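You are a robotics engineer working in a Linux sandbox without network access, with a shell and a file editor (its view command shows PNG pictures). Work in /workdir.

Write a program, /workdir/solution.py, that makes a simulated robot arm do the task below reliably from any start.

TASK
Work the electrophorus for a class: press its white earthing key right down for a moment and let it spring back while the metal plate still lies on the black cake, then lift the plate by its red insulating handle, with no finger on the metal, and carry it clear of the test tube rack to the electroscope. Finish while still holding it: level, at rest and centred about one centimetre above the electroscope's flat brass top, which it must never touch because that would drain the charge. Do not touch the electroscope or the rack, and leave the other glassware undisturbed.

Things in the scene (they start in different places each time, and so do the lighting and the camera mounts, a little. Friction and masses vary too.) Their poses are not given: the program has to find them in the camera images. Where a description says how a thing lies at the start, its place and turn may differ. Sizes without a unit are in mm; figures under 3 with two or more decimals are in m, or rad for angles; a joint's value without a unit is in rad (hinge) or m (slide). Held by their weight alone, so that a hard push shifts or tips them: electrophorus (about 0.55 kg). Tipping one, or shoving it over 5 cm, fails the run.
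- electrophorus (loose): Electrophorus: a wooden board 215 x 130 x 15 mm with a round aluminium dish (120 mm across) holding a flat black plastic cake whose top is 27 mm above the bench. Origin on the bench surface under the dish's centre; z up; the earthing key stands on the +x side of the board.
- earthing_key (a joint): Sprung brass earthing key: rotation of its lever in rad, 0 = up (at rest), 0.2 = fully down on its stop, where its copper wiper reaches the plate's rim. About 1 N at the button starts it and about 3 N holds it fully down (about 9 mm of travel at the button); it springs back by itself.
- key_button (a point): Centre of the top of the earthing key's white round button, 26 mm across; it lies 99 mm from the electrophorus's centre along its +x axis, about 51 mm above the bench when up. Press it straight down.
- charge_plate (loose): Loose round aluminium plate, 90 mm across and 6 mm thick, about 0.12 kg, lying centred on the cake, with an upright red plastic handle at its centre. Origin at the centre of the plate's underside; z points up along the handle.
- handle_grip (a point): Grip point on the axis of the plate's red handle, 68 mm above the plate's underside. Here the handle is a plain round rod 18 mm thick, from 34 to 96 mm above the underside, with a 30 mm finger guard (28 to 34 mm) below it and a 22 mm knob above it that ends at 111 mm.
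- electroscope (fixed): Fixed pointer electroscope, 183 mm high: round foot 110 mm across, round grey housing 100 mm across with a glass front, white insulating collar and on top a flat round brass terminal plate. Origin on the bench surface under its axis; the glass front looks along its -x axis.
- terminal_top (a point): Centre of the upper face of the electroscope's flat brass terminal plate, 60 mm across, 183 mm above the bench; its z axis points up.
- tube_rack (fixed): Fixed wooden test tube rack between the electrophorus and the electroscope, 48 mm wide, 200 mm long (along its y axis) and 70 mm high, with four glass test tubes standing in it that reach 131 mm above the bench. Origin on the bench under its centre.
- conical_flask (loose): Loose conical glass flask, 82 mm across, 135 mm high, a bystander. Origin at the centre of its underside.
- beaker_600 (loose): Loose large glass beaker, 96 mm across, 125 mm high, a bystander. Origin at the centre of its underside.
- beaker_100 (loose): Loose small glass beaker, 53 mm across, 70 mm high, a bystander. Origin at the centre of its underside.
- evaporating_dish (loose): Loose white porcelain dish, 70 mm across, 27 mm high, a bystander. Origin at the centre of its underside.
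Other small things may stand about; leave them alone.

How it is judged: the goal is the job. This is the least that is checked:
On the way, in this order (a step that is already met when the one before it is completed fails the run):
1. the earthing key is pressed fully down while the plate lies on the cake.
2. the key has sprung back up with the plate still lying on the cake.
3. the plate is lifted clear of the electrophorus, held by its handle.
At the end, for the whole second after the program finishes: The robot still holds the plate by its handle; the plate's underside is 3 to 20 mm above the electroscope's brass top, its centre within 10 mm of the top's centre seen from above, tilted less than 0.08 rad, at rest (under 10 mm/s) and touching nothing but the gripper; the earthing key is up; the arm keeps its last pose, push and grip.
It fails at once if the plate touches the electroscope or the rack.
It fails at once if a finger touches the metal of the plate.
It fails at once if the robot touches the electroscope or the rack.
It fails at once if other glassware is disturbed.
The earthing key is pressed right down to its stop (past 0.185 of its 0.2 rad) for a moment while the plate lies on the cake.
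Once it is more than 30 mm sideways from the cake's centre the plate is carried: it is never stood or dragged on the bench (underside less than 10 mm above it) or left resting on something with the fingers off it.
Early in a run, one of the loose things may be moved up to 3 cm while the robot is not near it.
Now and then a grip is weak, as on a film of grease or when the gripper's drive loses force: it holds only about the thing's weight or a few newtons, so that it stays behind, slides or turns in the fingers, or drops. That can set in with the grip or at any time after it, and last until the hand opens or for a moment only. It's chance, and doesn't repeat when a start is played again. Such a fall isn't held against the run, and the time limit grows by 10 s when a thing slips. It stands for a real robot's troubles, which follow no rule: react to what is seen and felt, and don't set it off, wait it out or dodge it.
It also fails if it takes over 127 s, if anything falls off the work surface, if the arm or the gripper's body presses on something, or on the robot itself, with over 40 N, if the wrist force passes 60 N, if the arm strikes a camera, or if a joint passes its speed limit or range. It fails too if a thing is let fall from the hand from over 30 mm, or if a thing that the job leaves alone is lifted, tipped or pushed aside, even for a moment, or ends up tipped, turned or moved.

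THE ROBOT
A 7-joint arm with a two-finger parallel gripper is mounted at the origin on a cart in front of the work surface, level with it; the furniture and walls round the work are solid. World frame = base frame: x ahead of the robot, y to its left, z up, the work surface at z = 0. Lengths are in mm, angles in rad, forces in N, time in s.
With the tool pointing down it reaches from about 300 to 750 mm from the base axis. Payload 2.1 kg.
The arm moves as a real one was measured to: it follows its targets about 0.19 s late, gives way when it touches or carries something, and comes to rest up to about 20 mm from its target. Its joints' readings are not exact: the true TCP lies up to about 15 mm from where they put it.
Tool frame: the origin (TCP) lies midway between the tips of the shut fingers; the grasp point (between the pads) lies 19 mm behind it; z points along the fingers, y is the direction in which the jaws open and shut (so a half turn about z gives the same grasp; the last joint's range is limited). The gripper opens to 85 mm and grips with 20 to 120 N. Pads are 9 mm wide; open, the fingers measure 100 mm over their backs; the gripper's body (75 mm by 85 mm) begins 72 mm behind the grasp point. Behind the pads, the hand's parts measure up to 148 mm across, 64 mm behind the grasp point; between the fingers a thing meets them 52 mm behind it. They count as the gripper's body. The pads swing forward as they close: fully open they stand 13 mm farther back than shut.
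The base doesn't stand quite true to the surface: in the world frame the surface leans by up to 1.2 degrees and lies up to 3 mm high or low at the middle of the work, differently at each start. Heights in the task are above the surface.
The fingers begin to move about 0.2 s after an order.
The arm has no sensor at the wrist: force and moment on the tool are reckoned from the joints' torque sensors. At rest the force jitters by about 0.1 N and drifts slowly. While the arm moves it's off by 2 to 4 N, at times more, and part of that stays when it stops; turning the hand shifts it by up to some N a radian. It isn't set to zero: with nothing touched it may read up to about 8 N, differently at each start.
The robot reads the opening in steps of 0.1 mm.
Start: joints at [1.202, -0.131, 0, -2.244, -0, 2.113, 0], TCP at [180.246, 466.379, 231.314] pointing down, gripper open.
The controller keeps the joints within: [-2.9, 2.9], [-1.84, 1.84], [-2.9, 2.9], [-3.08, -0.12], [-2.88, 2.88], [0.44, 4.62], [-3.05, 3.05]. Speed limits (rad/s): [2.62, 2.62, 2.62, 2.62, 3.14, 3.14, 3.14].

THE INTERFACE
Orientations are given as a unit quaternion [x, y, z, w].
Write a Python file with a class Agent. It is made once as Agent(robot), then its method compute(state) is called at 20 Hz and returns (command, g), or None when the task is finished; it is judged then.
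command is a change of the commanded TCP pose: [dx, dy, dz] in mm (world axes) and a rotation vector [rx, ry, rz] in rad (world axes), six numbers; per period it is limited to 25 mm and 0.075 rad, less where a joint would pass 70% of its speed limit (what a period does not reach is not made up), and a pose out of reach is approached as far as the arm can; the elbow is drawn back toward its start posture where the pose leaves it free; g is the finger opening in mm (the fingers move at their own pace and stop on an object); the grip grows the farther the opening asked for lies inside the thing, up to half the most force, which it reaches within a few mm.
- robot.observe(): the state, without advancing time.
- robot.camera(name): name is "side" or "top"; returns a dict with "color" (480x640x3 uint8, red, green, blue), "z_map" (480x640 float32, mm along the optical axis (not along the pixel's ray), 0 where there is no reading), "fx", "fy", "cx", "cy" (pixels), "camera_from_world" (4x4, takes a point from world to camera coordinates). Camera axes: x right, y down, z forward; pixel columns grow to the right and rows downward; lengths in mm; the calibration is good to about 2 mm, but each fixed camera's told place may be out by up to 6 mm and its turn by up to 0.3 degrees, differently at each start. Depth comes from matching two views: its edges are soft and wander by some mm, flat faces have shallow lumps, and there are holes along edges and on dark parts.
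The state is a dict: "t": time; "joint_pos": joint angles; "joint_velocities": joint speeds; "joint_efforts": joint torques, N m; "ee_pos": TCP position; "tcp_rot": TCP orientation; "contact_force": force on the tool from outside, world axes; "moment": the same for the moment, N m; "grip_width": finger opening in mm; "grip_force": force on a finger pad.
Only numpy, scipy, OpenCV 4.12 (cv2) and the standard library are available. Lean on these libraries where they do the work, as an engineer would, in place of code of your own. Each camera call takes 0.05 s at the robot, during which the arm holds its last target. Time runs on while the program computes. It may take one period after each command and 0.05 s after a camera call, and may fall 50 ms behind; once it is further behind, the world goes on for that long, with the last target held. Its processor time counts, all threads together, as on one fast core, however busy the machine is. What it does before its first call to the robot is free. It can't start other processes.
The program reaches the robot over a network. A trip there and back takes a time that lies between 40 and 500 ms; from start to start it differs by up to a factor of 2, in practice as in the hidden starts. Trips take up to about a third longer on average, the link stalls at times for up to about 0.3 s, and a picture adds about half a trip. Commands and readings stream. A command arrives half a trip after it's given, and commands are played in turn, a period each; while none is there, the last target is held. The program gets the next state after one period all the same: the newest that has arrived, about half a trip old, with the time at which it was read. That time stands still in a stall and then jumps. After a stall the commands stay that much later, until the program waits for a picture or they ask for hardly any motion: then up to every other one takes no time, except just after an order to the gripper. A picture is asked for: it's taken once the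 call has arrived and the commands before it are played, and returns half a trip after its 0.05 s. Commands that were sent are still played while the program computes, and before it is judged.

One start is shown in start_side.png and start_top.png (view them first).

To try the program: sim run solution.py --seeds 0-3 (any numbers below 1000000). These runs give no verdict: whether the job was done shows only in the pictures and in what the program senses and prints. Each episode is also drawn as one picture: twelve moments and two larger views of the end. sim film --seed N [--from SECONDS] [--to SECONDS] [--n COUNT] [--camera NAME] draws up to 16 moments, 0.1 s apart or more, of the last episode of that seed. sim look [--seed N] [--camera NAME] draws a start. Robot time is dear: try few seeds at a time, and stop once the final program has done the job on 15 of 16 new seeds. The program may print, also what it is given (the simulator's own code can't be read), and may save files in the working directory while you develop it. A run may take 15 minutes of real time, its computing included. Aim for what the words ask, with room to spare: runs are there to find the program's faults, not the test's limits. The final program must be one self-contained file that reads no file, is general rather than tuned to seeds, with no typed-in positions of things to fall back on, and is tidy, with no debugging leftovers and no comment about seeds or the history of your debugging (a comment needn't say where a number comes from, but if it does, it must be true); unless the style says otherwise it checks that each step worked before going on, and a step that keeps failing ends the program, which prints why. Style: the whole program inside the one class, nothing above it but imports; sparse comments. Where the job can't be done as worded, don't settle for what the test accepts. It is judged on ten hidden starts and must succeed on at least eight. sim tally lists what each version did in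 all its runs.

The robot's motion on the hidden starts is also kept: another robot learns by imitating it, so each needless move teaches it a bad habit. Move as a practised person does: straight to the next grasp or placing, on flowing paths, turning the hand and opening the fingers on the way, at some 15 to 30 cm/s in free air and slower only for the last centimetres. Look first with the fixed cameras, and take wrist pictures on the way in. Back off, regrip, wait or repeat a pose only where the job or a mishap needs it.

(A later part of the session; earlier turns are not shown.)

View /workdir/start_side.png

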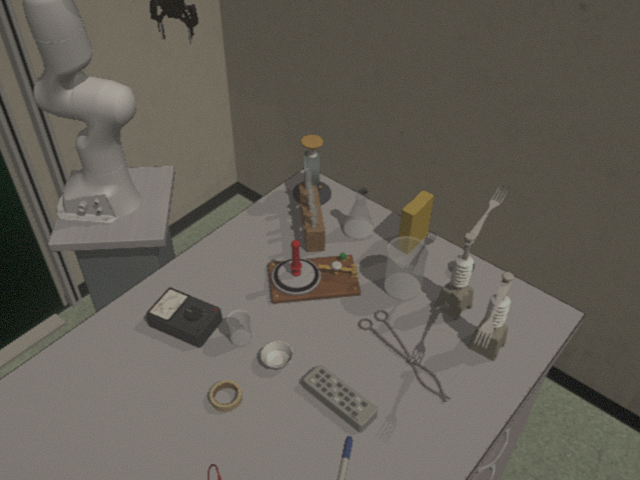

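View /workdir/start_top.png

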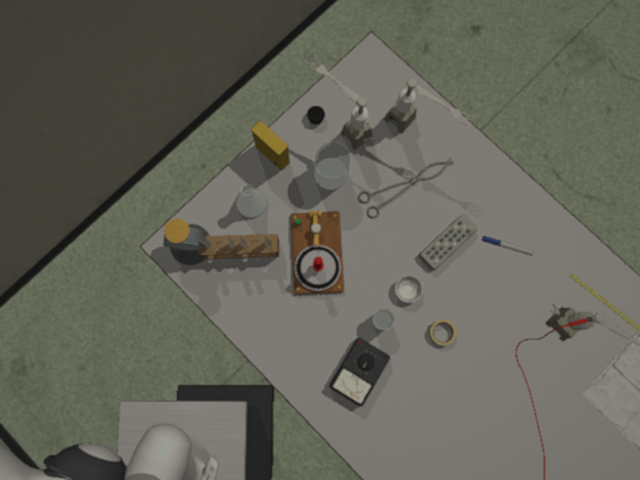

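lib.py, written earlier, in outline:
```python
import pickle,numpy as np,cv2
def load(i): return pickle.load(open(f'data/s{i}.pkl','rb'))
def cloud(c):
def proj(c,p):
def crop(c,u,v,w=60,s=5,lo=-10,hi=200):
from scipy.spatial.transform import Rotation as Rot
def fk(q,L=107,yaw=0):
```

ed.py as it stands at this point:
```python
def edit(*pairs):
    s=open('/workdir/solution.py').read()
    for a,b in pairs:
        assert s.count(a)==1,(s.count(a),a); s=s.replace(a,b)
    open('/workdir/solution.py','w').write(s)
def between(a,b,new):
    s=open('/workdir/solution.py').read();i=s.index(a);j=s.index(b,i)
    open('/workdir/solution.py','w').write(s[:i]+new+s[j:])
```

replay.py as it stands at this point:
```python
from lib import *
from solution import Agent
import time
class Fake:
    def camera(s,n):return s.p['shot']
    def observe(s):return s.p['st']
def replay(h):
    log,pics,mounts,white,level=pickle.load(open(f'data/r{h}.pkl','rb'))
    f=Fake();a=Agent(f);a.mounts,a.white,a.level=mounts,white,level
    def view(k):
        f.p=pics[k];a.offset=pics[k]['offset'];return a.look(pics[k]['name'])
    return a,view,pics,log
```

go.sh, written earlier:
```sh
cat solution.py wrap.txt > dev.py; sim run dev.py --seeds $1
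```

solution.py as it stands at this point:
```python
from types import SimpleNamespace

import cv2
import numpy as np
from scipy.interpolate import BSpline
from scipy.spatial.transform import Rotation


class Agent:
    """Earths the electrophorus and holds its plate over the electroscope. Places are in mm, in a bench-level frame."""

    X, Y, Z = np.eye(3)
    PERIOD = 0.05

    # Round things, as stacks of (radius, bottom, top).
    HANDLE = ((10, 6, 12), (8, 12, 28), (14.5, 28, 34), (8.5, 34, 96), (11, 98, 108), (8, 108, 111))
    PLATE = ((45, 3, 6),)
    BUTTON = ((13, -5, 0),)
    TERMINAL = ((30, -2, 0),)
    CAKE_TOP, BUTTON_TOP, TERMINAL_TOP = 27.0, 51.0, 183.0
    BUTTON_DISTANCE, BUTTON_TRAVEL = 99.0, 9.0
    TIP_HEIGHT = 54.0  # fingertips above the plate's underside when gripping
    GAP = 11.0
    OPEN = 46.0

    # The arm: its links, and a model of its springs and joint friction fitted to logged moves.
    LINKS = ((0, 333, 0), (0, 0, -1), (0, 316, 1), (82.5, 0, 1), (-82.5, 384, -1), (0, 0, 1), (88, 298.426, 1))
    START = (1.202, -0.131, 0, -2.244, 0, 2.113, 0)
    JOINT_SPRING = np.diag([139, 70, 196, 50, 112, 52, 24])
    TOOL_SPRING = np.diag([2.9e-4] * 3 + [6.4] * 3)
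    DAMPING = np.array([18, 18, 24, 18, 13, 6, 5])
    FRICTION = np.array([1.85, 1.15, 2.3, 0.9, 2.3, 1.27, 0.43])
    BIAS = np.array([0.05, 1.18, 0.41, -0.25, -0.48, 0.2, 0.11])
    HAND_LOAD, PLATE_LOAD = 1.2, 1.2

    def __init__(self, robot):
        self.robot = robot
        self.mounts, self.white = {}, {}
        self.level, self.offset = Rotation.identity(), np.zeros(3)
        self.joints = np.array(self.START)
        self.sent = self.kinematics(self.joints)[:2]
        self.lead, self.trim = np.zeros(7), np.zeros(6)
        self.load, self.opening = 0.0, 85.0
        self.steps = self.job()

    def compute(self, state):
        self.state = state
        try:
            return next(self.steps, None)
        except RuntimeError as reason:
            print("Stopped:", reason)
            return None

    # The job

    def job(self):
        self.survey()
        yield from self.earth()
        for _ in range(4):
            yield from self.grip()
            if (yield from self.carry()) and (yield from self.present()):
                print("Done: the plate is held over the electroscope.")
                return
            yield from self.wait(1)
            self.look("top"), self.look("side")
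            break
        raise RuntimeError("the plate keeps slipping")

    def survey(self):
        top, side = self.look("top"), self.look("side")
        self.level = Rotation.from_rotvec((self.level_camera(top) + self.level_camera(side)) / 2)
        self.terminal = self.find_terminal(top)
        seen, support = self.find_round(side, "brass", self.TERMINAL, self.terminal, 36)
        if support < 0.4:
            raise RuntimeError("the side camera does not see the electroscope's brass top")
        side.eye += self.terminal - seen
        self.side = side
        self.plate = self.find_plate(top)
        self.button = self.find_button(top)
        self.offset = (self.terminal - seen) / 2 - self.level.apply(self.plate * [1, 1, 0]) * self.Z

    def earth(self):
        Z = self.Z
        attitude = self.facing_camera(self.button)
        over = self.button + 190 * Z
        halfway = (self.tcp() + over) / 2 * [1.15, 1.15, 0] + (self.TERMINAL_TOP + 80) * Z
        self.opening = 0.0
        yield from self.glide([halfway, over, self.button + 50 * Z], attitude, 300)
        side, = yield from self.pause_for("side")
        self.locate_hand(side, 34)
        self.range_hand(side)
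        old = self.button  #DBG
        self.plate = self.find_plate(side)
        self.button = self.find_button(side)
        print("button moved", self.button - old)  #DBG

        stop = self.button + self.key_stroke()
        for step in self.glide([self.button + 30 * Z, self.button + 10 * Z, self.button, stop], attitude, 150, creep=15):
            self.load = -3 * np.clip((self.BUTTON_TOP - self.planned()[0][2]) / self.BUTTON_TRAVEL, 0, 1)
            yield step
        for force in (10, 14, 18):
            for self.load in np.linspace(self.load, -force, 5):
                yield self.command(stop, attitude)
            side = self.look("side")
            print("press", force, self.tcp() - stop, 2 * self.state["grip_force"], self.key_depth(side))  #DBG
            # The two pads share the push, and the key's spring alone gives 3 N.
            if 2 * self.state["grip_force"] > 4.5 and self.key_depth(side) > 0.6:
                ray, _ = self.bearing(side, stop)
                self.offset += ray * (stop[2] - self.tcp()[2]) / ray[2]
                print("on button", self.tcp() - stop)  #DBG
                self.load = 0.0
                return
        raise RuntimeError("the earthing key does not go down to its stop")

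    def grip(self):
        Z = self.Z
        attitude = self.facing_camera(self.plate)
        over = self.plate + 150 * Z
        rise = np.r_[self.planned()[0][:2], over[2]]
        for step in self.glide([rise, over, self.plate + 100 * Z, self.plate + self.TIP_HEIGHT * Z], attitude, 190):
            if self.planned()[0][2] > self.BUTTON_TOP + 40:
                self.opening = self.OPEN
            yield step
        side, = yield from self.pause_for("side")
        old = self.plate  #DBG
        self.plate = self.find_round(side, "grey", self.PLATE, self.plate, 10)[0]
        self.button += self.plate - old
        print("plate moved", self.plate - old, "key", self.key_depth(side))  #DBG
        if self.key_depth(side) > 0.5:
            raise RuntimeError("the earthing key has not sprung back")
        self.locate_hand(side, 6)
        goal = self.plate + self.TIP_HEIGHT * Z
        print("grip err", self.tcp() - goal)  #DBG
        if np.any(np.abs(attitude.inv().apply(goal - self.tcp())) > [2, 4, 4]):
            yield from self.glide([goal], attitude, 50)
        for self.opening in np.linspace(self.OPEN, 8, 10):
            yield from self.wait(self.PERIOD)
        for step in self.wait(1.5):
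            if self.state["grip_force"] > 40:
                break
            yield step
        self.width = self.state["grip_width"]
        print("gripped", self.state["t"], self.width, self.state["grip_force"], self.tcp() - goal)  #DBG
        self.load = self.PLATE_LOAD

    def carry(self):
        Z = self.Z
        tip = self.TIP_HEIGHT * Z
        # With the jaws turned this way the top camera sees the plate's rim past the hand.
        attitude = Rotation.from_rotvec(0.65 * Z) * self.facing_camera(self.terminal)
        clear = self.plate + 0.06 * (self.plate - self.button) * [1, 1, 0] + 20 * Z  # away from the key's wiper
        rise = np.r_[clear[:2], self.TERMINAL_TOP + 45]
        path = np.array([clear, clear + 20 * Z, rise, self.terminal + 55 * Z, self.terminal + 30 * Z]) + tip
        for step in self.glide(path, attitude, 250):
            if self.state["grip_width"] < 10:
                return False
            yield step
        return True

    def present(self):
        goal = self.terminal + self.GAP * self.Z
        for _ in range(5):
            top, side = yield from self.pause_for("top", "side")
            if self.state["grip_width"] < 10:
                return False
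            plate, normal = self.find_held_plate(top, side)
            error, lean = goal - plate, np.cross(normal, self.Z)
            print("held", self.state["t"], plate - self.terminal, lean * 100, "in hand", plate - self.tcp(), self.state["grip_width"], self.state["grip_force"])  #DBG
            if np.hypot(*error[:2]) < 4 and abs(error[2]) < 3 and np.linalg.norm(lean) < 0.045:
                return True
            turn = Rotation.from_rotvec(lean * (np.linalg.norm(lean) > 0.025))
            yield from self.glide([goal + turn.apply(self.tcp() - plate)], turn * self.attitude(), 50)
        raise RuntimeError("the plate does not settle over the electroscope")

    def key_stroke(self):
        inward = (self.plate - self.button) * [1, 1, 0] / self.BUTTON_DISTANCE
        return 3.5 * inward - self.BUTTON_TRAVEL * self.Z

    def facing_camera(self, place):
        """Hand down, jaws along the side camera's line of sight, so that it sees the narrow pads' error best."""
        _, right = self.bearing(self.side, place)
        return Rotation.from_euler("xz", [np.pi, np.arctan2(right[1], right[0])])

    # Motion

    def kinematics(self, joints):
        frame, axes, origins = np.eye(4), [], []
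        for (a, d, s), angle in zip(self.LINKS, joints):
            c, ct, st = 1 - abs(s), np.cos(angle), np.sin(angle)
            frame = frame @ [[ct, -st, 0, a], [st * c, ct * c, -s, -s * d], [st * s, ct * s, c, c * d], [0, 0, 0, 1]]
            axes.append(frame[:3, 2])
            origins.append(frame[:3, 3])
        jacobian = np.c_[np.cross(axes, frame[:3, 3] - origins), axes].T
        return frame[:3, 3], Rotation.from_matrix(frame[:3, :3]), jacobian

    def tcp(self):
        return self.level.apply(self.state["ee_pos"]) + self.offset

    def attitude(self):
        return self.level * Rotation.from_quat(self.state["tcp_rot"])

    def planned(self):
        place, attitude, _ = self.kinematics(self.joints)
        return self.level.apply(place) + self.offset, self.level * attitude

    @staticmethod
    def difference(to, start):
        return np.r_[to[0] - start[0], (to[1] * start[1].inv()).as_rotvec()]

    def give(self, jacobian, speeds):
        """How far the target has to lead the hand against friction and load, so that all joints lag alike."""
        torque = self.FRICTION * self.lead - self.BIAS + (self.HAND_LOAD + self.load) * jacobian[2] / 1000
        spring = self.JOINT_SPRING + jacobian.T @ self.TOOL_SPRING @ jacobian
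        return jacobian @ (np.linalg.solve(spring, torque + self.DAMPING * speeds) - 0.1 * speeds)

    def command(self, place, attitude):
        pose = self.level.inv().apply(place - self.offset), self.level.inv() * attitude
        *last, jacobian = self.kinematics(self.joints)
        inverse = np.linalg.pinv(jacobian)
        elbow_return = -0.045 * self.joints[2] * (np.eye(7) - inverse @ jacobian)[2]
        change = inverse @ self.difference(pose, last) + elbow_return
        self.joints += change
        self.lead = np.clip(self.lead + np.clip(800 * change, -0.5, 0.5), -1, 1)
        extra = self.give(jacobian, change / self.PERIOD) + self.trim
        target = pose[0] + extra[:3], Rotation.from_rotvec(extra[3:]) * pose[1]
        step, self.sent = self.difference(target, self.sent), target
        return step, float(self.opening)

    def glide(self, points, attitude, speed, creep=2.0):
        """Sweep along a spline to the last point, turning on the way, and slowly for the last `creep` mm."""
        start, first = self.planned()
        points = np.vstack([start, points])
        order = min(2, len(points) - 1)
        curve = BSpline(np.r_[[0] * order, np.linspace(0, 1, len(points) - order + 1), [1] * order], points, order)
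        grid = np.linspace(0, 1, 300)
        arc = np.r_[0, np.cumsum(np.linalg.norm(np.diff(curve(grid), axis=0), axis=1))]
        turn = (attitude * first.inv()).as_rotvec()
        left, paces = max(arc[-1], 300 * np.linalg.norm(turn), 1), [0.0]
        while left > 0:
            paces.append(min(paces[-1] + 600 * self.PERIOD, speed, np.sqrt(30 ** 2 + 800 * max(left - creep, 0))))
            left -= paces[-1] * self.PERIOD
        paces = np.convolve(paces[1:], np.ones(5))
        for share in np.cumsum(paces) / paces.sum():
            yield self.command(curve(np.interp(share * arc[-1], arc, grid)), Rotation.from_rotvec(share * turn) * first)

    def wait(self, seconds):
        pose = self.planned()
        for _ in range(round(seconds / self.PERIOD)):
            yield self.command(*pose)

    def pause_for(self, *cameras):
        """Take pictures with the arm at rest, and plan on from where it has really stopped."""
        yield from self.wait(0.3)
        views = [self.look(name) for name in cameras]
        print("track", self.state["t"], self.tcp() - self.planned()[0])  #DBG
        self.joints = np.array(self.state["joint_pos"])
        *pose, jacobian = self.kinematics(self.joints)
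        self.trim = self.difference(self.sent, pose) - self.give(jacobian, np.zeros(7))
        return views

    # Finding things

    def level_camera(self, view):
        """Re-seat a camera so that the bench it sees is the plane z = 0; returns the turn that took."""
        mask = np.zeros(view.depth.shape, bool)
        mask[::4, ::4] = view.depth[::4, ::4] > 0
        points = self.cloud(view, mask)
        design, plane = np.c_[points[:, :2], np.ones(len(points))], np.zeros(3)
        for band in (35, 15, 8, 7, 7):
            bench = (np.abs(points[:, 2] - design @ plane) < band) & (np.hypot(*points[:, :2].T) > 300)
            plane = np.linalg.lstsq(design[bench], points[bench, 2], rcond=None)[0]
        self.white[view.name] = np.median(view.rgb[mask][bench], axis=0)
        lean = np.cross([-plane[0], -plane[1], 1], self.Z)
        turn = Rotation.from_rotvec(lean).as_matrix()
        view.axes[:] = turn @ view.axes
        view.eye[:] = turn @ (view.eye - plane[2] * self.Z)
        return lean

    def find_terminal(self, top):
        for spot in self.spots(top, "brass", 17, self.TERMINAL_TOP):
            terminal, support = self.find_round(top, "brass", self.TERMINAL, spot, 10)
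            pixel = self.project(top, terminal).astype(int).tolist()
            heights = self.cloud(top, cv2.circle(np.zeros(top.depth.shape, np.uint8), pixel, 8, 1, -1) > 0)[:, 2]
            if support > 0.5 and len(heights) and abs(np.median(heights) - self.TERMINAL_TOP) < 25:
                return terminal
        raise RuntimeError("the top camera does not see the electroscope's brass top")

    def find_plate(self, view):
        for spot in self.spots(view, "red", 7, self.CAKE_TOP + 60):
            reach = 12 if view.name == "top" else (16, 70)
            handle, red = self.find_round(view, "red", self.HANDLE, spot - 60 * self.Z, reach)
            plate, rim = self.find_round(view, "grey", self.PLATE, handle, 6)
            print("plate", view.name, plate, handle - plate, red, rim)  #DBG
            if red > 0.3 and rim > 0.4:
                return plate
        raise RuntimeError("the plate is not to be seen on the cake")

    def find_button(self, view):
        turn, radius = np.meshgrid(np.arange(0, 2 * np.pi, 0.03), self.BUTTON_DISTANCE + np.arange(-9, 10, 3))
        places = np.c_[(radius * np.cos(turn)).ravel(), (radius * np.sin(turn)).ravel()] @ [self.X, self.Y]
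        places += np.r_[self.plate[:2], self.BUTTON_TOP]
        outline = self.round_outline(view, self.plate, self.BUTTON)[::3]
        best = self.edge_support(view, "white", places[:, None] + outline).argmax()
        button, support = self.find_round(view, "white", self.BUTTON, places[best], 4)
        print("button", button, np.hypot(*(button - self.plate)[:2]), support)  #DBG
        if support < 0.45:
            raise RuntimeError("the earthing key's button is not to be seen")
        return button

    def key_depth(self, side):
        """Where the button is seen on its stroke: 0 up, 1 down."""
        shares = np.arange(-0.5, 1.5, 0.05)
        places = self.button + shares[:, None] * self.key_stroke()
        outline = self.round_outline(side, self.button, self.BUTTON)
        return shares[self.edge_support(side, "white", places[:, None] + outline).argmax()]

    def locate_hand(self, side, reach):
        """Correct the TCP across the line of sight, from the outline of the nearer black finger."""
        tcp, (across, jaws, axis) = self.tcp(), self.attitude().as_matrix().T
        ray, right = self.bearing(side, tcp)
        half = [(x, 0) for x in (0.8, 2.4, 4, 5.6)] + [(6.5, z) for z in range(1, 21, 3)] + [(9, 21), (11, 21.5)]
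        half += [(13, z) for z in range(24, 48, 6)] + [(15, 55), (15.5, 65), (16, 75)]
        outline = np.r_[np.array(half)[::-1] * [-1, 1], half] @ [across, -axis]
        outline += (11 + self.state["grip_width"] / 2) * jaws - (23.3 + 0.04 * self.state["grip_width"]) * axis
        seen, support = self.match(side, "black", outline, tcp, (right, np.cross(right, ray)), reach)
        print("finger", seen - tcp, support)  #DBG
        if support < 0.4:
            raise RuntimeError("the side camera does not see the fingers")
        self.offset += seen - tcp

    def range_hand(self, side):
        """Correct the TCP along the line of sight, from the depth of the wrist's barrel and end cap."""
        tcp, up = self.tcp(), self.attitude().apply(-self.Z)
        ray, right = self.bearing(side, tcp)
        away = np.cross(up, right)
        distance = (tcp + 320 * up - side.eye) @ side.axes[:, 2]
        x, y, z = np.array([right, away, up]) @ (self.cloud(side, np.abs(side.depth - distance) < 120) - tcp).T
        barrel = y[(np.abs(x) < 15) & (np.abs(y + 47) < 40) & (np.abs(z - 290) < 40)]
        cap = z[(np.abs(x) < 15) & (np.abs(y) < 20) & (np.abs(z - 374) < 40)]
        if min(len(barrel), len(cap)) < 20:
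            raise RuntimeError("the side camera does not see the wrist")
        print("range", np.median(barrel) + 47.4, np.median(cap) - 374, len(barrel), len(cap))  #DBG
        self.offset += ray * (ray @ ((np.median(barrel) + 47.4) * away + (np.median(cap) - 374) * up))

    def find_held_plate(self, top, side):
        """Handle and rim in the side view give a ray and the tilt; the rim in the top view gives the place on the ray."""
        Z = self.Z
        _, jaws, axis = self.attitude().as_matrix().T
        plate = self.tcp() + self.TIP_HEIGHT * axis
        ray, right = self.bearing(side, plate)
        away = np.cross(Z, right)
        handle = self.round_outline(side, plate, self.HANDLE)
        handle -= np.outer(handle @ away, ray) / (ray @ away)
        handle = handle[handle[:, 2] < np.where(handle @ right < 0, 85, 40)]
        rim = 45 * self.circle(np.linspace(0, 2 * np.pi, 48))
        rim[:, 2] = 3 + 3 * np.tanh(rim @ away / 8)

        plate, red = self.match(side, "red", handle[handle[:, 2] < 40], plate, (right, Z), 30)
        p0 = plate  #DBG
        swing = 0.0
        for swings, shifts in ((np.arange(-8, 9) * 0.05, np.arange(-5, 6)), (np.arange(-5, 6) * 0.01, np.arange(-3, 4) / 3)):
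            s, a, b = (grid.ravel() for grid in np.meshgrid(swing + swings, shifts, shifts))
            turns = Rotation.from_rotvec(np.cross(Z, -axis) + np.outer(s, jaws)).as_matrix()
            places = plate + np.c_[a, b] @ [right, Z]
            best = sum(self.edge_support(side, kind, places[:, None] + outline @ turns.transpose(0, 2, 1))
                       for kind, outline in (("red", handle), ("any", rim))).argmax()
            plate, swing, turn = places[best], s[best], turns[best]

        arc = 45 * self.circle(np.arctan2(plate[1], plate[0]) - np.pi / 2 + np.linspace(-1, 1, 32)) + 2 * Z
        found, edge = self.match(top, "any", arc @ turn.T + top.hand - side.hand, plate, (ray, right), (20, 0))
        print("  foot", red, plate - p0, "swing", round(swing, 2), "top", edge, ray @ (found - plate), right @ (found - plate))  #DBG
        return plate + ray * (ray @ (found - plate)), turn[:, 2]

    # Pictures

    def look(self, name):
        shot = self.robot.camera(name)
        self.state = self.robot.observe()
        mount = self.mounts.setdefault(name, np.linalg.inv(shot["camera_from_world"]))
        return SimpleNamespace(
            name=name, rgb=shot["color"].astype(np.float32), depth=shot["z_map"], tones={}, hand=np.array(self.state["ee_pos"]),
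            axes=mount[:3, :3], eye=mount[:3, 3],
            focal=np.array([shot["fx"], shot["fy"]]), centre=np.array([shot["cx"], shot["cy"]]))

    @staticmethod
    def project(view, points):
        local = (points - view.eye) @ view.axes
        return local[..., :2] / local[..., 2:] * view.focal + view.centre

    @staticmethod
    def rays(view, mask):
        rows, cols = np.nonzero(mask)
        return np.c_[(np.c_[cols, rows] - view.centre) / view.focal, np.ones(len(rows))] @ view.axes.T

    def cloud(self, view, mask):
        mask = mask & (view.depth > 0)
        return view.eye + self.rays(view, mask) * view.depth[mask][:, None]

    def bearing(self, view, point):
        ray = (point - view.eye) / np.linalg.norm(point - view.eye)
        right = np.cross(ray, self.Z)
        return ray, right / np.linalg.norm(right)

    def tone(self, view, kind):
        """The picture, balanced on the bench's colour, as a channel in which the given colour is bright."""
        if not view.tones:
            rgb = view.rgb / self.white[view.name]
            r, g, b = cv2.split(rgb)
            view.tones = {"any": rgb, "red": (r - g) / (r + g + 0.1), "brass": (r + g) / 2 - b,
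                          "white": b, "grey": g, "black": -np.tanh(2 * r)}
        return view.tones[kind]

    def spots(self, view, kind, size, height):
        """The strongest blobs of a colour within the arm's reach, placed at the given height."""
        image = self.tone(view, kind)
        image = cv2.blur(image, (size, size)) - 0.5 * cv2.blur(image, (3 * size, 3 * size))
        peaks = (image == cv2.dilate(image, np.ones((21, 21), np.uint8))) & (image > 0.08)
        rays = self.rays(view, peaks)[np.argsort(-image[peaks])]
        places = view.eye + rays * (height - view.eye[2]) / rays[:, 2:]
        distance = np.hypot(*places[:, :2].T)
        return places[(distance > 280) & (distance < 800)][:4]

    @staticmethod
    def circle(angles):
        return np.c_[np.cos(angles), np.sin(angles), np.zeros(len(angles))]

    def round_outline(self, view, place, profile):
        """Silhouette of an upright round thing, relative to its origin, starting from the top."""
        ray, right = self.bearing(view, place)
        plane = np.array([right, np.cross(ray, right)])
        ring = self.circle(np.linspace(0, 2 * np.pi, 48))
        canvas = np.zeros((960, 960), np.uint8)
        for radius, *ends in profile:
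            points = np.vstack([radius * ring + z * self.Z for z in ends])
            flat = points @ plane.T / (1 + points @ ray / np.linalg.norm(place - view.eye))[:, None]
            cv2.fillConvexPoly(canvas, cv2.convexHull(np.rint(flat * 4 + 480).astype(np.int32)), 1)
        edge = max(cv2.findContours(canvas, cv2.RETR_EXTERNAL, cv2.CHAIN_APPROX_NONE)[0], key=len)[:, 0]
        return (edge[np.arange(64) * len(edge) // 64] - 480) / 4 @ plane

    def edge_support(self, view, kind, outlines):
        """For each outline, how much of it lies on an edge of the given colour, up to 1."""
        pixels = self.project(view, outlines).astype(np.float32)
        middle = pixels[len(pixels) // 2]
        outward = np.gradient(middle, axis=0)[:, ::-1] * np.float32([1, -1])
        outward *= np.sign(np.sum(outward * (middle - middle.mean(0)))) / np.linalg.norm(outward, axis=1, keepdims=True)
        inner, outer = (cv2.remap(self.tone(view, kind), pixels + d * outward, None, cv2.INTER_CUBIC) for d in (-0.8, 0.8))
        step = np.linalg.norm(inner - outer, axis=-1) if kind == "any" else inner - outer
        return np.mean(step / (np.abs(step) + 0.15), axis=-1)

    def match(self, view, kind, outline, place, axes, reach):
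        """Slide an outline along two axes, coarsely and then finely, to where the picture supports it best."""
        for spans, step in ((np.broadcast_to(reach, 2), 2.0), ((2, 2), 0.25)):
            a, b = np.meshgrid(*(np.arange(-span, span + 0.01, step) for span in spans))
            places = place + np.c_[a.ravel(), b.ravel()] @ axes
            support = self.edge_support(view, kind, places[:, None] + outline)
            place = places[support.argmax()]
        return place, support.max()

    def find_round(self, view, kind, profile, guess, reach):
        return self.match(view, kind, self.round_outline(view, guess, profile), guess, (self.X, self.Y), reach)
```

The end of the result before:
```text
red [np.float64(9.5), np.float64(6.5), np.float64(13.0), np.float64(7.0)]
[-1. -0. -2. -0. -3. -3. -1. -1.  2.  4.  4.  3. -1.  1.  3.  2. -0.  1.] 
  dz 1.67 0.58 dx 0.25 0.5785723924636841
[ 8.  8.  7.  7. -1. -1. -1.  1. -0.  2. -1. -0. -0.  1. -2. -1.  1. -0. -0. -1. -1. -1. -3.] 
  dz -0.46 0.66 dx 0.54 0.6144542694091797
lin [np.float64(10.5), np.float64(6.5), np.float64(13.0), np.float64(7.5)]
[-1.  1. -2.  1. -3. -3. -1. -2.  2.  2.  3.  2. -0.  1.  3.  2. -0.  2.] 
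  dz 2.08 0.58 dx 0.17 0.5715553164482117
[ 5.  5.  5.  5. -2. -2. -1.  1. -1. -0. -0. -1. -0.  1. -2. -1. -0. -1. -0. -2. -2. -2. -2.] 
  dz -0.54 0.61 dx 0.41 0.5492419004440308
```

```bash
cd /workdir; cat > t_motion.py <<'E'
from lib import *
from solution import Agent
import io,contextlib
x=np.load('x.npy');L=298.426;In=np.array([1,1.4,.9,.7,.1,.15,.02]);dt=.025;Z=np.array([0,0,1.])
class Arm:
    def __init__(s,fs):
        s.q=np.array(Agent.START);s.qc=s.q.copy();s.v=s.q*0;s.p,R,_=fk(s.q,L);s.R=Rot.from_matrix(R);s.held=0;s.fs=fs;s.tr=[]
    def step(s,c=None):
        if c is not None:
            s.p=s.p+c[:3];s.R=Rot.from_rotvec(c[3:])*s.R;s.mx=max(getattr(s,'mx',0),np.linalg.norm(c[:3])/25,np.linalg.norm(c[3:])/.075)
            for kk in(.043,0):
                p,R,J=fk(s.qc,L);Ji=np.linalg.pinv(J);s.qc=s.qc+Ji@np.r_[s.p-p,(s.R*Rot.from_matrix(R).inv()).as_rotvec()]-kk*s.qc[2]*(np.eye(7)-Ji@J)[2]
        for _ in range(2):
            p,_,J=fk(s.q,L);J[:3]/=1000;A=J[:3].T@J[:3];C=J[3:].T@J[3:];K=np.diag(x[27:34])+x[0]*A+x[1]*C;m=x[34]*In/dt
            D=np.diag(x[4:11]+m)+x[2]*A+x[3]*C+K*dt;tau=K@(s.qc-s.q)+x[18:25]-(x[25]+.4*s.held)*J[2]+m*s.v;v=s.v
            for it in range(4):
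                for j in range(7):
                    r=tau[j]-D[j]@v+D[j,j]*v[j];v[j]=np.sign(r)*max(abs(r)-x[11+j]*s.fs,0)/D[j,j]
            s.q=s.q+v*dt
        s.tr.append(p)
    def observe(s):
        p,R,_=fk(s.q,L);return dict(t=0,ee_pos=p,tcp_rot=Rot.from_matrix(R).as_quat(),joint_pos=s.q.copy())
def trial(creep,keep,fs=1,ff=1,dm=None):
    arm=Arm(fs);a=Agent(arm);out=[];a.FRICTION=a.FRICTION*ff
    if dm is not None:a.DAMPING=np.array(dm)
    def look(n):
        for _ in range(8):arm.step()
        a.state=arm.observe()
    a.look=look
    def go(pts,yaw,sp,cr):
        for c,g in a.glide(pts,Rot.from_euler('xz',[np.pi,yaw]),sp,cr):arm.step(c)
        with contextlib.redirect_stdout(io.StringIO()):
            for c,g in a.pause_for('s'):arm.step(c)
        if keep is not None:a.trim*=keep
        out.append(a.tcp()-pts[-1])
    B=np.array([530,-380,51.]);P=np.array([435,-355,27.]);T=np.array([550,-40,183.])
    go([[400,50,263],B+190*Z,B+50*Z],0,300,creep);go([B+[5,5,30],B+[5,5,-9]],0,150,15)
    go([B+125*Z,P+150*Z,P+100*Z,P+51*Z],0,190,creep);go([P+[3,0,51]],0,50,2);arm.held=1
    go([P+90*Z,P+250*Z,T+106*Z,T+81*Z],.6,250,creep);go([T+[4,-3,62]],.6,50,creep);go([T+[4,1,58]],.6,50,2);go([T+[0,1,62]],.6,50,2)
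    print(creep,keep,fs,ff,*out,round(arm.mx,2))
if __name__=='__main__':
  for fs in(1,.85,1.15):
    for cr in(2,8):
      for keep in(1,.5,0):trial(cr,keep,fs)
E
python3 t_motion.py
```

```text
2 1 1 1 [-0.4 -0.2  0.9] [-0.   0.2 -0.4] [-2.4  1.7 -5.2] [ 3.1 -2.1  3.3] [-1.   1.  -1.4] [-0.7 -0.   0.5] [-0.  -0.   0.8] [ 0.6 -0.3  0.1] 0.64
2 0.5 1 1 [-0.4 -0.2  0.9] [-0.1  0.1 -0.2] [-2.4  1.7 -5.3] [ 1.8 -1.1  1.3] [-0.6  0.7 -2.9] [-0.8  0.2 -1.4] [-0.5  0.1 -0.6] [ 0.  -0.2 -1.1] 0.64
2 0 1 1 [-0.4 -0.2  0.9] [-0.2 -0.1 -0. ] [-2.5  1.6 -5.4] [ 0.4 -0.1 -0.6] [-0.3  0.6 -3.6] [-1.   0.5 -3.2] [-1.1  0.3 -2. ] [-0.5  0.  -2.2] 0.64
8 1 1 1 [-0.3 -0.2  0.8] [-0.3  0.3 -1. ] [-1.2  1.  -0.9] [ 1.6 -1.   2. ] [-0.8  0.5 -3.1] [-0.3 -0.   0.1] [-0.1 -0.   0.5] [ 0.6 -0.3  0. ] 0.64
8 0.5 1 1 [-0.3 -0.2  0.8] [-0.3  0.2 -0.9] [-1.3  1.  -1.4] [ 0.9 -0.5  1.1] [-0.8  0.5 -2.9] [-0.6  0.2 -1.5] [-0.6  0.1 -0.8] [ 0.1 -0.1 -1.1] 0.64
8 0 1 1 [-0.3 -0.2  0.8] [-0.4  0.  -0.8] [-1.5  1.  -1.8] [0.2 0.  0.1] [-0.7  0.6 -2.8] [-0.9  0.4 -2.9] [-1.1  0.3 -2. ] [-0.5  0.  -2.2] 0.64
2 1 0.85 1 [-0.7 -0.4  1.1] [ 0.3  0.1 -0.4] [-2.6  1.9 -6.3] [ 3.1 -2.   7.3] [-0.2  0.6 -5.6] [-0.7 -0.   0.8] [-0.1  0.1  0.6] [-1.   0.2  1.6] 0.65
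2 0.5 0.85 1 [-0.7 -0.4  1.1] [ 0.1 -0.1 -0.1] [-2.6  1.7 -6.4] [ 1.8 -1.2  3.9] [-0.   0.5 -5.1] [-0.7  0.1 -1.7] [-0.3  0.1 -1.1] [-1.3  0.2 -0.2] 0.64
2 0 0.85 1 [-0.7 -0.4  1.1] [-0.1 -0.4  0.1] [-2.7  1.6 -6.4] [ 0.3 -0.3  0.4] [ 0.2  0.3 -4.8] [-0.6  0.1 -4.1] [-0.8  0.3 -2.5] [-1.6  0.3 -1.7] 0.64
8 1 0.85 1 [-0.6 -0.4  1. ] [ 0.1  0.2 -1.1] [-1.5  1.2 -2. ] [ 1.7 -1.1  2.9] [-0.3  0.4 -4.2] [-0.4 -0.   0.3] [-0.1  0.   0.6] [-1.   0.2  1.5] 0.64
8 0.5 0.85 1 [-0.6 -0.4  1. ] [-0.  -0.1 -0.8] [-1.6  1.1 -2.4] [ 1.  -0.7  1.5] [-0.3  0.3 -3.9] [-0.5  0.  -1.9] [-0.3  0.1 -1.2] [-1.3  0.2 -0.2] 0.64
8 0 0.85 1 [-0.6 -0.4  1. ] [-0.2 -0.3 -0.6] [-1.7  0.9 -2.7] [ 0.1 -0.2 -0. ] [-0.2  0.2 -3.9] [-0.6  0.1 -3.8] [-0.7  0.3 -2.5] [-1.6  0.3 -1.7] 0.64
2 1 1.15 1 [-0.1 -0.   0.7] [-0.5  0.4 -0.3] [-2.2  1.2 -4. ] [ 3.  -1.8  2.7] [-1.5  1.1 -0.7] [-0.5  0.1  0.3] [-0.  -0.1  0.9] [ 1.7 -0.3 -1.2] 0.64
2 0.5 1.15 1 [-0.1 -0.   0.7] [-0.4  0.4 -0.3] [-2.4  1.4 -4.2] [ 1.7 -0.8  0.9] [-1.2  0.9 -1.9] [-0.9  0.4 -1. ] [-0.7  0.2 -0.2] [ 1.1  0.  -2. ] 0.64
2 0 1.15 1 [-0.1 -0.   0.7] [-0.4  0.3 -0.2] [-2.5  1.5 -4.4] [ 0.3  0.2 -0.8] [-0.9  0.9 -2.6] [-1.4  0.8 -2.4] [-1.5  0.6 -1.1] [ 0.5  0.3 -2.7] 0.64
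8 1 1.15 1 [-0.1 -0.   0.6] [-0.5  0.4 -0.1] [-1.3  0.7 -0.7] [ 1.4 -0.6  1.3] [-1.1  0.4 -2.1] [-0.1  0.  -0.3] [-0.1 -0.1  0.7] [ 1.7 -0.3 -1.3] 0.64
8 0.5 1.15 1 [-0.1 -0.   0.6] [-0.4  0.4 -0.1] [-1.4  0.8 -0.8] [0.6 0.2 1. ] [-1.1  0.5 -1.9] [-0.7  0.4 -1.2] [-0.8  0.2 -0.3] [ 1.1  0.  -2. ] 0.64
8 0 1.15 1 [-0.1 -0.   0.6] [-0.4  0.3 -0. ] [-1.5  0.9 -0.8] [-0.5  0.7  0.6] [-1.2  0.9 -1.7] [-1.3  0.8 -2.1] [-1.5  0.6 -1.1] [ 0.5  0.3 -2.7] 0.64
```

```bash
cd /workdir; python3 - <<'E'
from ed import *
between("    # Round things","    PLATE =",'''    # Round things as the cameras see them: stacks of (radius, bottom, top). Blur trims the handle's red a little.
    HANDLE = ((10.5, 8, 13), (6.5, 13, 30), (13, 30, 35), (7.5, 35, 98), (10.5, 98, 108), (8, 108, 111))
''')
between("        rim = 45 * self.circle(np.linspace(0","        arc = 45",'''        plate, red = self.match(side, "red", handle[handle[:, 2] < 40], plate, (right, Z), 30)

        swing, a, b = (grid.ravel() for grid in np.meshgrid(np.arange(-24, 25) / 60, *[np.arange(-5, 6)] * 2))
        turns = Rotation.from_rotvec(np.cross(Z, -axis) + np.outer(swing, jaws)).as_matrix()
        places = plate + np.c_[a, b] @ [right, Z / 2]
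        best = self.edge_support(side, "red", places[:, None] + handle @ turns.transpose(0, 2, 1)).argmax()
        turn = Rotation.from_rotvec(np.cross(Z, -axis)).as_matrix()
        if abs(swing[best]) > 0.04:
            plate, turn = places[best], turns[best]

''')
edit(('plate - p0, "swing", round(swing, 2)','"swing", round(swing[best], 2)'),
('"""Handle and rim in the side view give a ray and the tilt;','"""The handle in the side view gives a ray and the tilt;'),
('"red": (r - g) / (r + g + 0.1), "brass": (r + g) / 2 - b,\n                          "white"','"red": r - g, "pure red": (r - g) / (r + g + 0.1),\n                          "brass": (r + g) / 2 - b, "white"'),
('self.spots(view, "red"','self.spots(view, "pure red"'),('self.find_round(view, "red"','self.find_round(view, "pure red"'),
("creep=2.0","creep=8.0"),("TIP_HEIGHT = 54.0","TIP_HEIGHT = 51.0"),
("self.trim = self.difference(self.sent, pose) - self.give(jacobian, np.zeros(7))","self.trim = (self.difference(self.sent, pose) - self.give(jacobian, np.zeros(7))) / 2"),
("[2, 4, 4]","[2.5, 6, 4]"),("(10, 14, 18)","(9, 13, 17)"),("np.linalg.norm(lean) < 0.045","np.linalg.norm(lean) < 0.04"))
E
sh go.sh 9-14 | grep -v '^    \(plate top\|button \[\|plate side\|range\)\|drawn'
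```

```text
seed 9: ran (21.32 s, 0.1 s of it while the program computed)
  peaks (forces smoothed over 0.04 s; joint_speed as a share of its limit): {'wrist_N': 10.05, 'joint_speed': 0.31}
  printed:
    track 6.4417 [ 0.24 -2.35 -0.18]
    finger [0.08 4.41 4.46] 0.68188727
    button moved [ 1.71 -0.04  0.  ]
    press 9 [-2.94 -0.01 -1.18] 10.0005832605855 1.1499999999999997
    on button [-3.08 -1.14  0.  ]
    track 11.8083 [-0.42  1.24 -0.61]
    plate moved [0.5  0.25 0.  ] key 0.04999999999999982
    finger [-0.49  0.2   0.18] 0.5880424
    grip err [-1.41  1.19 -0.43]
    gripped 12.8583 16.728 45.71438167429733 [-0.81  0.35  0.31]
    track 17.3583 [-0.71  0.84 -0.49]
      foot 0.5321854 swing 0.0 top 0.6599681 3.2499999999999956 0.24999999999998643
    held 17.3583 [-3.91  3.67 29.17] [ 0.07 -0.2   0.  ] in hand [ -3.19   2.83 -51.33] 16.482 58.495680307096336
    track 19.75 [-0.11  0.55 -1.06]
      foot 0.5614438 swing 0.0 top 0.6663406 2.2500000000000067 0.2500000000000105
    held 19.75 [-0.51 -0.21 10.49] [-0.05 -0.42  0.  ] in hand [ -3.6    2.07 -50.79] 16.482 58.492931043729186
    Done: the plate is held over the electroscope.
    log 350296
seed 10: ran (8.07 s, 0.07 s of it while the program computed)
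  peaks (forces smoothed over 0.04 s; joint_speed as a share of its limit): {'wrist_N': 1.12, 'joint_speed': 0.3}
  printed:
    track 6.5583 [ 0.11 -2.48  0.09]
    finger [-1.2   2.73  2.37] 0.39193788
    Stopped: the side camera does not see the fingers
    log 333490
seed 11: ran (22.02 s, 0.17 s of it while the program computed)
  peaks (forces smoothed over 0.04 s; joint_speed as a share of its limit): {'wrist_N': 8.41, 'joint_speed': 0.33}
  printed:
    track 6.5083 [-0.02 -1.73 -0.08]
    finger [-3.9   3.53  3.31] 0.5331252
    button moved [1.48 0.38 0.  ]
    press 9 [-2.7   1.14 -2.  ] 8.17216057414953 1.0999999999999996
    on button [-2.75 -0.71  0.  ]
    track 11.9917 [ 0.09  1.8  -1.  ]
    plate moved [-0.5   0.25  0.  ] key -1.1102230246251565e-16
    finger [-1.76  0.08  0.18] 0.5776802
    grip err [-1.17  1.63 -0.82]
    gripped 13.0917 16.482 58.3991383339162 [-0.57  0.75 -0.05]
    track 17.825 [-0.73  0.42  0.2 ]
      foot 0.6610341 swing 0.0 top 0.6921318 1.999999999999999 -0.5000000000000662
    held 17.825 [-3.92  2.35 28.82] [-0.1  -0.14  0.  ] in hand [ -3.19   1.93 -52.38] 16.482 58.523224955715705
    track 20.4167 [-0.2   0.41 -0.8 ]
      foot 0.6430403 swing 0.0 top 0.7016306 0.749999999999995 -1.2500000000000573
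    held 20.4167 [-0.37 -0.52 11.4 ] [-0.3  -0.33  0.  ] in hand [ -3.37   1.01 -51.18] 16.482 58.52165275733569
    Done: the plate is held over the electroscope.
    log 335787
seed 12: ran (21.82 s, 0.23 s of it while the program computed)
  peaks (forces smoothed over 0.04 s; joint_speed as a share of its limit): {'wrist_N': 8.87, 'joint_speed': 0.32}
  printed:
    track 6.6 [-0.01 -2.24  0.09]
    finger [-1.22  4.33  3.88] 0.7380109
    button moved [ 2.8  -1.11  0.  ]
    press 9 [-2.84  0.84 -2.29] 8.58350687140728 1.1499999999999997
    on button [-2.96 -1.14  0.  ]
    track 11.975 [-0.41  1.57 -0.59]
    plate moved [0.25 0.   0.  ] key -0.0500000000000001
    finger [0.21 1.13 1.  ] 0.6530462
    grip err [-0.45  2.7   0.4 ]
    gripped 13.025 16.728 46.55314090014144 [0.15 1.79 1.18]
    track 17.7 [-0.89  0.66 -0.97]
      foot 0.6355346 swing 0.0 top 0.80887187 -0.5000000000000036 -2.7375579767598886e-14
    held 17.7 [-6.77  0.43 29.82] [-0.19 -0.25  0.  ] in hand [ -5.88  -0.23 -50.21] 16.482 58.50856248256605
    track 20.225 [-0.09  0.3  -1.05]
      foot 0.6363616 swing 0.0 top 0.80391216 -0.7500000000000121 0.7500000000000256
    held 20.225 [-0.23  0.28  9.36] [-0.49 -0.53  0.  ] in hand [ -6.03  -0.25 -50.8 ] 16.482 58.50881207572456
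    Done: the plate is held over the electroscope.
    log 342928
seed 13: ran (19.34 s, 0.07 s of it while the program computed)
  peaks (forces smoothed over 0.04 s; joint_speed as a share of its limit): {'wrist_N': 9.27, 'joint_speed': 0.3}
  printed:
    track 5.9417 [ 0.05 -2.31 -0.37]
    finger [-0.4   1.1   1.06] 0.71773416
    button moved [ 0.36 -0.36  0.  ]
    press 9 [-2.75  0.74 -1.42] 8.817952820336359 1.0999999999999996
    on button [-2.87 -0.61  0.  ]
    track 10.8667 [-0.37  1.29 -0.51]
    plate moved [-0.5  0.   0. ] key -1.1102230246251565e-16
    finger [-0.    1.24  1.23] 0.7057993
    grip err [0.13 2.53 0.72]
    gripped 11.8167 16.482 58.38286829086428 [0.9  1.61 1.78]
    track 15.9333 [-0.37 -1.08  0.09]
      foot 0.6444968 swing -0.02 top 0.729263 -0.5000000000000007 -0.2500000000000206
    held 15.9333 [-4.17 -1.11 24.63] [-0.04 -0.06  0.  ] in hand [ -3.8   -0.04 -56.47] 17.712000000000003 6.939391198247904
    track 17.8917 [-0.08 -0.61 -0.52]
      foot 0.64580953 swing -0.03 top 0.7316098 -1.2499999999999962 -3.8588894892359765e-14
    held 17.8917 [-0.47 -1.14 10.66] [-0.12 -0.2   0.  ] in hand [ -4.18  -0.57 -56.28] 17.712000000000003 6.940236037116847
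    Done: the plate is held over the electroscope.
    log 310009
seed 14: ran (22.37 s)
  peaks (forces smoothed over 0.04 s; joint_speed as a share of its limit): {'wrist_N': 8.02, 'joint_speed': 0.31}
  printed:
    track 6.7167 [ 0.1  -2.12  0.13]
    finger [-1.96  5.09  4.56] 0.7029419
    button moved [ 0.82 -0.19  0.  ]
    press 9 [-2.82  1.29 -3.52] 7.834198354248656 1.2499999999999996
    on button [-2.98 -1.77  0.  ]
    track 12.2833 [-0.51  1.47 -0.62]
    plate moved [ 0.   -0.25  0.  ] key 0.09999999999999987
    finger [-0.04  0.93  0.84] 0.6700305
    grip err [-0.55  2.65  0.22]
    gripped 13.4333 16.482 58.396715922644944 [0.19 1.66 1.38]
    track 18.2 [-0.83  0.92 -1.03]
      foot 0.7203666 swing 0.0 top 0.79870415 -0.2499999999999917 -0.24999999999999653
    held 18.2 [-5.23  0.9  28.12] [-0.17 -0.28  0.  ] in hand [ -4.39  -0.02 -51.85] 16.482 58.53017824687413
    track 20.8167 [-0.19  0.35 -1.32]
      foot 0.73261625 swing 0.0 top 0.7897546 -0.49999999999999556 -0.7500000000000248
    held 20.8167 [-0.34  0.32  9.83] [-0.49 -0.55  0.  ] in hand [ -4.54  -0.04 -51.7 ] 16.482 58.52941451361403
    Done: the plate is held over the electroscope.
    log 322825
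6 run
```

```bash
cd /workdir; cat > v.py <<'E'
from replay import *
ims=[]
for h in(333490,335787,290077):
    a,view,pics,log=replay(h);p=pics[2];print(a.white)
    v=view(2);u,w=a.project(v,a.tcp()).astype(int);sl=np.s_[w-55:w+35,u-55:u+35]
    ims.append(cv2.resize(np.vstack([v.rgb[sl][...,::-1]*1.5,(a.tone(v,'black')[sl][...,None].repeat(3,2)+1)*255]).clip(0,255).astype('u1'),None,fx=6,fy=6,interpolation=0))
cv2.imwrite('b.png',np.hstack(ims))
a,view,pics,log=replay(310009)
for l in log:
    s=l['st']
    if 11.5<s['t']<15.5:print(s['t'],s['ee_pos'],round(s['grip_width'],1),round(s['grip_force'],1),end=' | ')
E
python3 v.py
```

View /workdir/b.png

```text
{'top': array([128., 121., 112.], dtype=float32), 'side': array([139., 132., 121.], dtype=float32)}
{'top': array([121., 117., 111.], dtype=float32), 'side': array([147., 142., 135.], dtype=float32)}
{'top': array([132., 131., 117.], dtype=float32), 'side': array([170., 156., 141.], dtype=float32)}
11.5167 [ 451.2 -350.9   81.9] 38.1 0.0 | 11.5667 [ 451.2 -350.9   81.9] 33.9 0.0 | 11.6167 [ 451.2 -350.9   81.9] 29.6 0.0 | 11.6667 [ 451.2 -350.9   81.8] 25.5 0.0 | 11.7167 [ 451.1 -350.9   81.8] 21.3 0.0 | 11.7667 [ 451.3 -351.3   82. ] 17.3 23.0 | 11.8167 [ 451.8 -352.2   83. ] 16.5 58.4 | 11.8667 [ 451.6 -352.    82.8] 16.5 58.4 | 11.9167 [ 451.4 -351.8   82.6] 16.5 58.8 | 11.9667 [ 451.4 -351.8   82.6] 16.5 58.8 | 12.0167 [ 451.4 -351.8   82.5] 16.5 58.8 | 12.0667 [ 451.5 -351.7   82.5] 16.5 58.9 | 12.1167 [ 451.5 -351.7   82.5] 16.5 58.9 | 12.1667 [ 451.5 -351.7   82.5] 16.5 59.0 | 12.2167 [ 451.5 -351.7   82.5] 16.5 59.0 | 12.2667 [ 451.5 -351.8   82.6] 16.5 58.7 | 12.3167 [ 451.6 -351.8   82.8] 16.5 58.6 | 12.3667 [ 451.8 -351.8   83.1] 16.5 58.6 | 12.4167 [ 451.9 -351.9   84. ] 16.5 58.6 | 12.4667 [ 451.4 -351.6   85.7] 16.5 58.6 | 12.5167 [ 450.6 -351.4   88.4] 16.5 58.6 | 12.5667 [ 449.4 -351.2   92.4] 16.5 58.6 | 12.6167 [ 447.8 -351.2   97.8] 16.5 58.6 | 12.6667 [ 446.3 -351.4  104.9] 16.5 58.6 | 12.7167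 [ 445.4 -351.9  113.8] 16.5 58.6 | 12.7667 [ 445.3 -352.7  124.3] 16.5 58.6 | 12.8167 [ 445.7 -353.5  136.1] 16.5 58.6 | 12.8667 [ 446.4 -354.2  148.9] 16.5 58.6 | 12.9167 [ 447.2 -354.7  162.2] 16.5 58.6 | 12.9667 [ 448.1 -355.1  175.8] 16.5 58.6 | 13.0167 [ 448.8 -355.3  189.4] 16.5 58.6 | 13.0667 [ 449.5 -355.3  202.8] 16.5 58.6 | 13.1167 [ 450.4 -354.5  215.7] 16.5 58.6 | 13.1667 [ 451.6 -352.4  228.1] 16.5 58.6 | 13.2167 [ 453.3 -348.7  239.6] 16.5 58.6 | 13.2667 [ 455.7 -343.1  250. ] 16.5 57.8 | 13.3167 [ 458.7 -335.7  259.2] 16.5 57.5 | 13.3667 [ 462.4 -326.9  267. ] 17.6 10.7 | 13.4167 [ 466.6 -316.8  273.5] 17.7 8.0 | 13.4667 [ 471.3 -305.9  278.7] 17.7 7.0 | 13.5167 [ 476.4 -294.5  282.8] 17.7 7.0 | 13.5667 [ 481.7 -282.9  285.8] 17.7 7.0 | 13.6167 [ 487.  -271.5  288. ] 17.7 7.0 | 13.6667 [ 492.3 -260.2  289.5] 17.7 6.9 | 13.7167 [ 497.5 -249.   290.4] 17.7 6.9 | 13.7667 [ 502.6 -238.   291. ] 17.7 6.9 | 13.8167 [ 507.6 -226.9  291.3] 17.7 6.9 | 13.8667 [ 512.3 -215.7  291.5] 17.7 6.9 | 13.9167 [ 517.  -204.4  291.5] 17.7 6.9 | 13.9667 [ 522.  -193.1  291.4] 17.7 6.9 | 14.0167 [ 527.2 -181.7  291.2] 17.7 6.9 | 14.0667 [ 532.7 -170.2  290.9] 17.7 6.9 | 14.1167 [ 538.4 -158.4  290.5] 17.7 6.9 | 14.1667 [ 544.1 -146.8  290. ] 17.7 6.9 | 14.2167 [ 549.6 -135.3  289.5] 17.7 6.9 | 14.2667 [ 555.2 -123.9  288.8] 17.7 6.9 | 14.3167 [ 560.3 -112.9  288. ] 17.7 6.9 | 14.3667 [ 564.8 -102.4  286.9] 17.7 6.9 | 14.4167 [568.5 -92.6 285.7] 17.7 6.9 | 14.4667 [571.8 -83.8 284.3] 17.7 6.9 | 14.5167 [574.7 -76.  282.8] 17.7 6.9 | 14.5667 [577.1 -69.4 281.1] 17.7 6.9 | 14.6167 [578.9 -64.3 279.4] 17.7 6.9 | 14.6667 [580.2 -60.6 277.8] 17.7 6.9 | 14.7167 [581.2 -58.2 276.4] 17.7 6.9 | 14.7667 [581.9 -56.9 275.1] 17.7 6.9 | 14.8167 [582.5 -56.2 273.9] 17.7 6.9 | 14.8667 [582.8 -55.8 272.5] 17.7 6.9 | 14.9167 [582.8 -55.5 271. ] 17.7 6.9 |
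```

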